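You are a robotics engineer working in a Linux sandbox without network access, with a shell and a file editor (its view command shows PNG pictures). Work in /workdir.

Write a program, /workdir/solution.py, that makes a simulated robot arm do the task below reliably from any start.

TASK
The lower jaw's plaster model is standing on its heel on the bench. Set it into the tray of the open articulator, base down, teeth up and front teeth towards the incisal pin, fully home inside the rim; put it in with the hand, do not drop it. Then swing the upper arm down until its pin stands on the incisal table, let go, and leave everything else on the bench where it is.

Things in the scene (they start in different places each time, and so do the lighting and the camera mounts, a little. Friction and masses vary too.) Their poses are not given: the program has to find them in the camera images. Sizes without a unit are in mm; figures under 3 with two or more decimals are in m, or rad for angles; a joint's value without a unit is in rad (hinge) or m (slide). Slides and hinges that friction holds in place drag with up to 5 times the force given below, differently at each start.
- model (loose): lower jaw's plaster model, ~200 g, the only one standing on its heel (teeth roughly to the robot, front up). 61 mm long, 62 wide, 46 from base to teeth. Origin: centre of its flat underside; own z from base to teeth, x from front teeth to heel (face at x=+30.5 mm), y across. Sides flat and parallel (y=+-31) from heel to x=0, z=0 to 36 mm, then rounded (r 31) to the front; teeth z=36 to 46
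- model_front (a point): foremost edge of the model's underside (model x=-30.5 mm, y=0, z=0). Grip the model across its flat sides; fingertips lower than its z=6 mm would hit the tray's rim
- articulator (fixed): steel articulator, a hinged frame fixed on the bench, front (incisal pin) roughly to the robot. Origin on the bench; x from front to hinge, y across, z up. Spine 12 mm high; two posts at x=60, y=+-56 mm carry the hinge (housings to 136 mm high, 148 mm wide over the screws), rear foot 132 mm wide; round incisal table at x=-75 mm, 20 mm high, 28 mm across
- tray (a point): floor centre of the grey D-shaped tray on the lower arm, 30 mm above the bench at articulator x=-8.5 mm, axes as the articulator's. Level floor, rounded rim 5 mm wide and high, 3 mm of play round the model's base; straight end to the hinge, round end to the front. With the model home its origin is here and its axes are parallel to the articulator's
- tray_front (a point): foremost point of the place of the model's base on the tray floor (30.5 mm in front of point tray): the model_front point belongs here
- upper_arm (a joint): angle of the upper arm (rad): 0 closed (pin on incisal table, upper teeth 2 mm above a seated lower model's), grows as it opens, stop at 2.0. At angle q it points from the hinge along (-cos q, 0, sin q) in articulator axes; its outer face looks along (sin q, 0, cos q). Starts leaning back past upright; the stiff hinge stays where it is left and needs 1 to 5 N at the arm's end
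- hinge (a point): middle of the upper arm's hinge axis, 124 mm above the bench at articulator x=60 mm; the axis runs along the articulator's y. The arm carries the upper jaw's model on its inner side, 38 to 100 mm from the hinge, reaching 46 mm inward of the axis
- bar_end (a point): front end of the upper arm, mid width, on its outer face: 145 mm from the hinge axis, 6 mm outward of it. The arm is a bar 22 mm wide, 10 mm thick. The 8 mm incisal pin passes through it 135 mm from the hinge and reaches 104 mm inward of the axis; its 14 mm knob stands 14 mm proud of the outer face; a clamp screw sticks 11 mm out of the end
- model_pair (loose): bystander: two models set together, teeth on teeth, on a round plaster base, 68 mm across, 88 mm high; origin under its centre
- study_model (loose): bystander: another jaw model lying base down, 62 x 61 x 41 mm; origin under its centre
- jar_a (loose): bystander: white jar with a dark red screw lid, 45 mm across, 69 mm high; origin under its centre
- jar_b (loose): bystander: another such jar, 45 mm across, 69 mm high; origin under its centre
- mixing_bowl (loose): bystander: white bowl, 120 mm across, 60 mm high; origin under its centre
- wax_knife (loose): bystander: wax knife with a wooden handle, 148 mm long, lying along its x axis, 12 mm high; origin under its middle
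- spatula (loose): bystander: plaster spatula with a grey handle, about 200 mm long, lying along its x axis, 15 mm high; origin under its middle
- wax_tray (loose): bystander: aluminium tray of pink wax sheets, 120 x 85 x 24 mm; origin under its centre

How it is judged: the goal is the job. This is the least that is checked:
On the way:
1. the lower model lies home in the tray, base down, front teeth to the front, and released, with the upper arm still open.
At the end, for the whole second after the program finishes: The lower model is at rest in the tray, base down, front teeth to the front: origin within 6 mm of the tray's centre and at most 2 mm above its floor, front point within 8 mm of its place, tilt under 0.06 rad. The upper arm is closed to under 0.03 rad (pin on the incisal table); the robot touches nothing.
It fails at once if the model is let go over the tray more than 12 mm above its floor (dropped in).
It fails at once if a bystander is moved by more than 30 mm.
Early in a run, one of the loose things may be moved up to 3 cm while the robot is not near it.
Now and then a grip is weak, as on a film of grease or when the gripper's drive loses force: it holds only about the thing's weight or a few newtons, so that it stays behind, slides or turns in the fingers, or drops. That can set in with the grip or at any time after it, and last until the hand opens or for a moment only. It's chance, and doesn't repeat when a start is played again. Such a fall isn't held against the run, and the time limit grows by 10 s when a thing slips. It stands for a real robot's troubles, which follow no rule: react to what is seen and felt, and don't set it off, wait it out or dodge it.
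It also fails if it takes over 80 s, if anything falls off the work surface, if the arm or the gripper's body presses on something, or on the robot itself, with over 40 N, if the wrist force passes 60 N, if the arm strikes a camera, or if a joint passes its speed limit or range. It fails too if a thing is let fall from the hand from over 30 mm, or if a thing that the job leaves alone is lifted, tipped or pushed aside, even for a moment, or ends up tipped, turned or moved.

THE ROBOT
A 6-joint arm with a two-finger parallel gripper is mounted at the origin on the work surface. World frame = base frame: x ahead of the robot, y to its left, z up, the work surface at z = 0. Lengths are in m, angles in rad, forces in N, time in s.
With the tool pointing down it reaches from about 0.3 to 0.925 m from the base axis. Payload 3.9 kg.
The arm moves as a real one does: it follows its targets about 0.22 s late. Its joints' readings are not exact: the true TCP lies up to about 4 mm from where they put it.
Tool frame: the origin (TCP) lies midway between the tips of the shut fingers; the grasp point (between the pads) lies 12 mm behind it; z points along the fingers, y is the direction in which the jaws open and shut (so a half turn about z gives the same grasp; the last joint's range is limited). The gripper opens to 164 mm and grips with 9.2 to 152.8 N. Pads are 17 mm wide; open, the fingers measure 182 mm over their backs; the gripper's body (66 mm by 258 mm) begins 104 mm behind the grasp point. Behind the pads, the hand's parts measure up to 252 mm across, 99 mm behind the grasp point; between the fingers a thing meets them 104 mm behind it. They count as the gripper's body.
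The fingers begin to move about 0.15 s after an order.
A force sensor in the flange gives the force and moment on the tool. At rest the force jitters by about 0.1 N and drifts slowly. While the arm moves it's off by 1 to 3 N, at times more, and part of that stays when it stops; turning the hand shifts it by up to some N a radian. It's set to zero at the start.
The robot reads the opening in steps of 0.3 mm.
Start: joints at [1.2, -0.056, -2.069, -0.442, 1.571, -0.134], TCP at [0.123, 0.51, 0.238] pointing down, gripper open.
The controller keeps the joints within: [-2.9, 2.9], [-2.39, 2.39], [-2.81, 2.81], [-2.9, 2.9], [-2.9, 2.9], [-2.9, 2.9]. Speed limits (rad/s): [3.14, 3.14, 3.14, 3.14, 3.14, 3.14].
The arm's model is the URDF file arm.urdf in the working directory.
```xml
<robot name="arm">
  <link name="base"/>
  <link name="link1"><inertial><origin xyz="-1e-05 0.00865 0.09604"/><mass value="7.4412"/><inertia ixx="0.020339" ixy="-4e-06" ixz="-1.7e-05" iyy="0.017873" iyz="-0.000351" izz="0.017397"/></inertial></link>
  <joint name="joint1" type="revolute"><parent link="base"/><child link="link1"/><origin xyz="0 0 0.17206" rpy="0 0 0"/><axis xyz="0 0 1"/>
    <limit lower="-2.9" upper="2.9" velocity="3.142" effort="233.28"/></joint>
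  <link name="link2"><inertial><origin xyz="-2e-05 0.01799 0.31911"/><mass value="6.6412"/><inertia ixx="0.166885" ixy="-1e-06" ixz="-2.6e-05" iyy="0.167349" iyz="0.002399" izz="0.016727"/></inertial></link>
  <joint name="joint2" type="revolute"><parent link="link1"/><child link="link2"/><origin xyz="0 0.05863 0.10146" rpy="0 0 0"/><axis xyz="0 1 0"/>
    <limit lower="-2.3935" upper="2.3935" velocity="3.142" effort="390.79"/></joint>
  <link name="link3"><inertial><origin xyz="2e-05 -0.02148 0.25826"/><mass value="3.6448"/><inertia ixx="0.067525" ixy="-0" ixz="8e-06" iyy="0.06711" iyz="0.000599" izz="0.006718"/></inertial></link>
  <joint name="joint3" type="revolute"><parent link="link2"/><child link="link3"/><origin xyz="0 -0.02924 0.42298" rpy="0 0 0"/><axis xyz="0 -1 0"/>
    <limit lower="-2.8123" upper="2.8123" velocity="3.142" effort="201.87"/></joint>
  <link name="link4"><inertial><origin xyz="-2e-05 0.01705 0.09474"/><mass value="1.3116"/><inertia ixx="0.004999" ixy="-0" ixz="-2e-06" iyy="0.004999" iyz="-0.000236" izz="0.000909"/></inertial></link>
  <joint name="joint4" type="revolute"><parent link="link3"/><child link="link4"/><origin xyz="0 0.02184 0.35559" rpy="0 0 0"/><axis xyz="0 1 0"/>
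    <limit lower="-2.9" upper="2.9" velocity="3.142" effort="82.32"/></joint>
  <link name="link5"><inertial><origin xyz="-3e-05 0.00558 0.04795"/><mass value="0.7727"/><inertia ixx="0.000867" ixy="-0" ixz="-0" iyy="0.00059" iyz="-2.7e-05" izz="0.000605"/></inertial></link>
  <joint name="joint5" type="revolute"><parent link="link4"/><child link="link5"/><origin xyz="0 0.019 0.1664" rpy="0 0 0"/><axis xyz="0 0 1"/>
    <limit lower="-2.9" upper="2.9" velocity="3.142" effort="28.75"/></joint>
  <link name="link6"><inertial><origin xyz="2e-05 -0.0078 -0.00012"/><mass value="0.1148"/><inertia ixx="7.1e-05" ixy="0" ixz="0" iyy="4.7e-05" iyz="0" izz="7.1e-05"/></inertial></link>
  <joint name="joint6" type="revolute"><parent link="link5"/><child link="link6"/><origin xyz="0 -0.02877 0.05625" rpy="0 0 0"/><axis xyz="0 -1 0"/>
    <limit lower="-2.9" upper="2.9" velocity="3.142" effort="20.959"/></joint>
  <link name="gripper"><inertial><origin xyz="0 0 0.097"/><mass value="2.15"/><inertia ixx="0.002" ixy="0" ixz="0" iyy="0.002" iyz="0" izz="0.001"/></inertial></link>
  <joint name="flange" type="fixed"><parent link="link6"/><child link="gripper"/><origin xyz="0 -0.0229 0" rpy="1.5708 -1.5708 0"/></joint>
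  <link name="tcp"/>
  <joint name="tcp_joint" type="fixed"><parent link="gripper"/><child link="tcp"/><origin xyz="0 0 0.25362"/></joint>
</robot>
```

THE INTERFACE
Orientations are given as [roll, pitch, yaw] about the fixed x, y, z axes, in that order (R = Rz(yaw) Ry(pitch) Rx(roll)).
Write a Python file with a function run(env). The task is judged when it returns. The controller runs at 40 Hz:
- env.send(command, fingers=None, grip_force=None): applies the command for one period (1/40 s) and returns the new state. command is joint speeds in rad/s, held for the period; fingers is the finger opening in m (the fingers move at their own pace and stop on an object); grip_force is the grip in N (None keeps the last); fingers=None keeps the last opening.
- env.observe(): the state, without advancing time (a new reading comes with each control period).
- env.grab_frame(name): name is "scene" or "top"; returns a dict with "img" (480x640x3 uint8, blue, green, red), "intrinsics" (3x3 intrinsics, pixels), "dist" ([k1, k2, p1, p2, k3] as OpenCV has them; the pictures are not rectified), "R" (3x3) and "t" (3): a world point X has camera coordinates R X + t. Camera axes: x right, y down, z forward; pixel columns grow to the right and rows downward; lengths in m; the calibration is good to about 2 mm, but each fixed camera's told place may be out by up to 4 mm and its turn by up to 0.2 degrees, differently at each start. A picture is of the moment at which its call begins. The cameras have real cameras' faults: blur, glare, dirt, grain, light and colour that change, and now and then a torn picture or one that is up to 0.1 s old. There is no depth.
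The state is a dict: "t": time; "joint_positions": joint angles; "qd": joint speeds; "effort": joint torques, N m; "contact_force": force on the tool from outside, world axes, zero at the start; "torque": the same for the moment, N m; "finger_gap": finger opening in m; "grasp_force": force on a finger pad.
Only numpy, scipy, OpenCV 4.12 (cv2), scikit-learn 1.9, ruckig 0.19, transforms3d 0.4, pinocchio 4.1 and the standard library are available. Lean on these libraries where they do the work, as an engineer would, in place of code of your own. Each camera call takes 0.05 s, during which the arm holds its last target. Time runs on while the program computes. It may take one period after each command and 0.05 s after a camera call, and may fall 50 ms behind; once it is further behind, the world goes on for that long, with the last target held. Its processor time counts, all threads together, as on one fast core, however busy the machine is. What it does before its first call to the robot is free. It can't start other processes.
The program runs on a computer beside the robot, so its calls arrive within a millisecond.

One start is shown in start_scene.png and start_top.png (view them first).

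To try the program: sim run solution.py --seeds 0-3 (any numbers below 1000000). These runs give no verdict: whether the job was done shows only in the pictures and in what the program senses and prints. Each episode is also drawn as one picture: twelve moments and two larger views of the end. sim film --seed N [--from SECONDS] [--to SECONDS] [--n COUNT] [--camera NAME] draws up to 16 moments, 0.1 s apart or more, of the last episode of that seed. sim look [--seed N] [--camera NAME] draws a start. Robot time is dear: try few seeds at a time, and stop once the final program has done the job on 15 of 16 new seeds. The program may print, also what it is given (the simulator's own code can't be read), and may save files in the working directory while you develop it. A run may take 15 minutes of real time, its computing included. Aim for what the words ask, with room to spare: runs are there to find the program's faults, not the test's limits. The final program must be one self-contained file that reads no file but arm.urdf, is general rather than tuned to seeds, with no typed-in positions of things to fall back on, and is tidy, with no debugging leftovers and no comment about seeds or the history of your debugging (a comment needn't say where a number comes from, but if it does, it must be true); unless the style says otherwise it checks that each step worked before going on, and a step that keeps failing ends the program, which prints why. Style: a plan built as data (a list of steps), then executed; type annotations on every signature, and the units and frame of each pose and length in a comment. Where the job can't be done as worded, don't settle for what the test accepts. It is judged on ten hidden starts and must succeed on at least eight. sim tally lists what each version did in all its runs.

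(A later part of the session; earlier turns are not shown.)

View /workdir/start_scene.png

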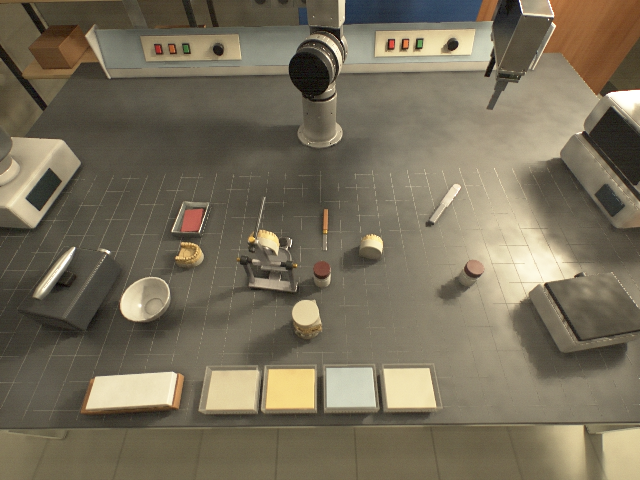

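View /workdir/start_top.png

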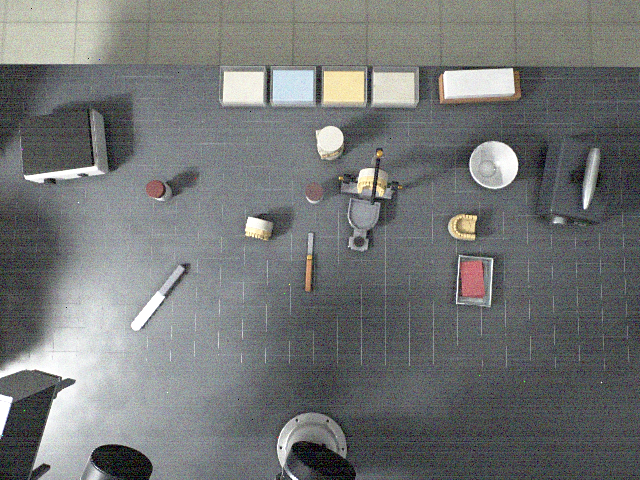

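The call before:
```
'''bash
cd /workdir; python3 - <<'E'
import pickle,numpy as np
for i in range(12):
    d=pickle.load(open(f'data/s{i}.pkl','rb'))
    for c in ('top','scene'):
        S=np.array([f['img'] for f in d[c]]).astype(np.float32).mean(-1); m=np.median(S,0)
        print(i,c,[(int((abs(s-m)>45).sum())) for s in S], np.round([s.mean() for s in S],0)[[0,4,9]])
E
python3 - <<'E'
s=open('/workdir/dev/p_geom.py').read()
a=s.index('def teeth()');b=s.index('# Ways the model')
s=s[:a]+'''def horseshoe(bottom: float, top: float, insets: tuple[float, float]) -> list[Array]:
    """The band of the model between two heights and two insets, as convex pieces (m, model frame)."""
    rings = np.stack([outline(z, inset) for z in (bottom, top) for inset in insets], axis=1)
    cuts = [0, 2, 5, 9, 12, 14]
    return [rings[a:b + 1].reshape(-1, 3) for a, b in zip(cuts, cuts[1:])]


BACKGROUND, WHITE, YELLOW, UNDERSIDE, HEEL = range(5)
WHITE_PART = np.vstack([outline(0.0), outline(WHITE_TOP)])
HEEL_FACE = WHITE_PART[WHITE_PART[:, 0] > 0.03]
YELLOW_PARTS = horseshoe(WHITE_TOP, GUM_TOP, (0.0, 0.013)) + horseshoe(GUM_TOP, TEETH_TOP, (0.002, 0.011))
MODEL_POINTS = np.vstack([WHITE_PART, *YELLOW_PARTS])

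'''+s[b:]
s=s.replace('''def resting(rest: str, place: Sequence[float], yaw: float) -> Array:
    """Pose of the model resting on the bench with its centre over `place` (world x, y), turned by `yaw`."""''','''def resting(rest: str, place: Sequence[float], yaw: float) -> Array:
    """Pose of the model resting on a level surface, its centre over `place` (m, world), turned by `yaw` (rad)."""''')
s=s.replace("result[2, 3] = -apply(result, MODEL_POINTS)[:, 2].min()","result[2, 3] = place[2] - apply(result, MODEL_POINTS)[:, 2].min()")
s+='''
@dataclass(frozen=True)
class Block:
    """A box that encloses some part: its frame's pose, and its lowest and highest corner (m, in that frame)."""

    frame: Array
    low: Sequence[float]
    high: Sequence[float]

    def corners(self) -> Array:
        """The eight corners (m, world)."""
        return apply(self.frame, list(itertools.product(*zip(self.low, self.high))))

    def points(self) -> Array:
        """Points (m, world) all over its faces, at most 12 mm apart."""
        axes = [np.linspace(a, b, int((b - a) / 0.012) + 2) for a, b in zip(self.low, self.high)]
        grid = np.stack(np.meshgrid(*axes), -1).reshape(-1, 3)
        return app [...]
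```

```text
0 top [0, 0, 0, 0, 0, 0, 0, 1, 0, 0] [152. 152. 152.]
0 scene [30, 35, 52, 38, 28, 23, 29, 51, 45, 41] [138. 138. 140.]
1 top [0, 0, 0, 0, 0, 0, 1, 0, 0, 0] [143. 144. 144.]
1 scene [0, 0, 0, 0, 0, 0, 0, 0, 0, 0] [127. 126. 126.]
2 top [1, 4, 5, 4, 2, 7, 4, 5, 2, 7] [120. 120. 119.]
2 scene [0, 0, 0, 0, 0, 0, 0, 0, 0, 0] [128. 124. 123.]
3 top [1, 0, 0, 0, 0, 0, 0, 0, 0, 0] [136. 136. 136.]
3 scene [0, 0, 0, 0, 0, 0, 0, 0, 0, 0] [127. 125. 122.]
4 top [0, 0, 0, 0, 0, 0, 0, 0, 0, 0] [132. 133. 133.]
4 scene [0, 0, 0, 0, 0, 0, 0, 0, 0, 0] [122. 122. 123.]
5 top [0, 0, 0, 0, 0, 0, 0, 0, 0, 0] [166. 166. 166.]
5 scene [31, 47, 33, 30, 38, 31, 33, 46, 49, 41] [123. 124. 124.]
6 top [22, 25, 36, 44, 41, 33, 28, 24, 31, 31] [129. 130. 129.]
6 scene [2, 0, 0, 1, 1, 1, 1, 1, 1, 1] [128. 128. 129.]
7 top [0, 0, 0, 0, 0, 0, 0, 0, 0, 0] [144. 145. 144.]
7 scene [0, 0, 0, 0, 0, 0, 0, 0, 0, 0] [82. 82. 82.]
8 top [0, 0, 0, 0, 0, 0, 0, 0, 0, 0] [95. 95. 95.]
8 scene [0, 0, 1, 0, 0, 0, 0, 0, 0, 0] [149. 149. 149.]
9 top [960, 1045, 918, 916, 883, 824, 920, 856, 1068, 932] [205. 206. 205.]
9 scene [0, 0, 0, 0, 0, 0, 0, 0, 0, 0] [123. 125. 126.]
10 top [1, 0, 0, 0, 0, 0, 0, 0, 0, 0] [150. 152. 150.]
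10 scene [0, 0, 0, 0, 0, 0, 0, 0, 0, 0] [120. 120. 119.]
11 top [70, 2, 1, 520, 92, 7, 4, 0, 5, 6778] [216. 215. 214.]
11 scene [0, 0, 0, 0, 0, 0, 0, 0, 0, 0] [109. 109. 109.]
0 1.81 [array([0.67, 0.38]), array([ 0.62, -0.  ]), array([ 0.44, -0.4 ]), array([ 0.44, -0.39]), array([ 0.47, -0.  ])] BENCH 30 [-0.54  0.73 -1.25  2.29 -1.87 -0.56] 0.015 [-0.38  0.82 -1.21  2.16 -1.65 -0.14] 0.028 2.45 3
    the upper arm did not stop on the incisal table
1 1.6 [array([ 0.41, -0.4 ]), array([0.65, 0.4 ]), array([ 0.61, -0.  ]), array([ 0.46, -0.01])] BENCH 50 [ 0.47  0.5  -1.73  1.68 -1.19  0.35] 0.015 [ 0.15  0.58 -1.7   1.57 -1.72 -0.13] 0.031 8.18 3
    the upper arm did not stop on the incisal table
2 1.74 [array([ 0.62, -0.01]), array([ 0.44, -0.39]), array([0.69, 0.38]), array([0.45, 0.01]), array([ 0.55, -0.37]), array([0.49, 0.16])] BENCH 30 [-0.42  0.64 -1.38  2.18 -1.66 -0.16] 0.015 [-0.4   0.79 -1.27  2.13 -1.65 -0.14] 0.028 3.65 3
    the upper arm did not stop on the incisal table
3 1.63 [array([ 0.43, -0.4 ]), array([ 0.63, -0.01]), array([0.63, 0.36]), array([ 0.45, -0.02]), array([ 0.56, -0.36])] tray 30 [ 0.29  0.64 -1.39  2.2  -1.34 -2.73] 0.07500000000000001 [ 0.02  0.35 -1.99  1.33 -1.78 -0.12] 0.077 0.08 3
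    the upper arm did not stop on the incisal table
4 1.72 [array([0.61, 0.  ]), array([ 0.41, -0.39]), array([0.66, 0.35]), array([0.46, 0.  ]), array([0.54, 0.17])] tray 30 [-0.53  0.66 -1.34  2.21 -1.75  2.83] 0.05 [-0.35  0.39 -1.82  1.46 -1.45  0.07] 0.107 0.21 3
    the upper arm did not stop on the incisal table
5 1.82 [array([ 0.38, -0.37]), array([ 0.63, -0.01]), array([0.69, 0.34]), array([ 0.46, -0.02]), array([ 0.53, -0.01])] tray 30 [ 0.37  0.81 -1.09  2.35 -1.31 -2.67] 0.05 [ 0.12  0.43 -1.76  1.48 -1.74 -0.1 ] 0.107 0.17 3
    the upper arm did not stop on the incisal table
6 1.62 [array([ 0.63, -0.  ]), array([0.62, 0.37]), array([ 0.44, -0.39]), array([ 0.46, -0.01]), array([ 0.56, -0.37])] tray 30 [-0.49  0.72 -1.24  2.26 -1.77  2.79] 0.05 [-0.45  0.43 -1.77  1.48 -1.74 -0.1 ] 0.107 0.11 3
    the upper arm did not stop on the incisal table
7 1.7 [array([0.63, 0.01]), array([ 0.44, -0.4 ]), array([0.66, 0.34]), array([ 0.45, -0.01])] BENCH 50 [ 0.26  0.41 -1.84  1.59 -1.5   0.06] 0.015 [ 0.4   0.68 -1.54  1.69 -1.18  0.36] 0.031 1.68 3
    the upper arm did not stop on the incisal table
8 1.7 [array([0.63, 0.  ]), array([ 0.44, -0.41]), array([0.64, 0.36]), array([ 0.46, -0.01])] tray 30 [-0.54  0.73 -1.23  2.27 -1.8   2.73] 0.05 [-0.48  0.42 -1.77  1.48 -1.74 -0.1 ] 0.107 0.12 3
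    the upper arm did not stop on the incisal table
9 1.69 [array([0.62, 0.01]), array([ 0.38, -0.38]), array([ 0.39, -0.41]), array([0.7 , 0.38]), array([0.46, 0.  ])] tray 30 [ 0.07  0.68 -1.29  2.22 -1.65 -0.14] 0.1 [-0.2   0.57 -1.61  1.68 -2.27  2.63] 0.107 0.09 3
    the upper arm did not stop on the incisal table
10 1.82 [array([0.61, 0.01]), array([ 0.4 , -0.37]), array([0.63, 0.4 ]), array([ 0.44, -0.01])] tray 30 [-0.71  0.8  -1.18  2.38 -1.96  2.34] 0.05 [-0.54  0.38 -1.84  1.46 -1.75 -0.11] 0.107 0.16 3
    the upper arm did not stop on the incisal table
11 1.73 [array([ 0.44, -0.4 ]), array([ 0.44, -0.42]), array([ 0.63, -0.  ]), array([0.65, 0.36]), array([0.47, 0.18])] BENCH 30 [-0.45  0.56 -1.51  2.13 -1.7  -0.23] 0.015 [-0.41  0.72 -1.41  2.06 -1.66 -0.16] 0.028 10.09 3
    the upper arm did not stop on the incisal table
```

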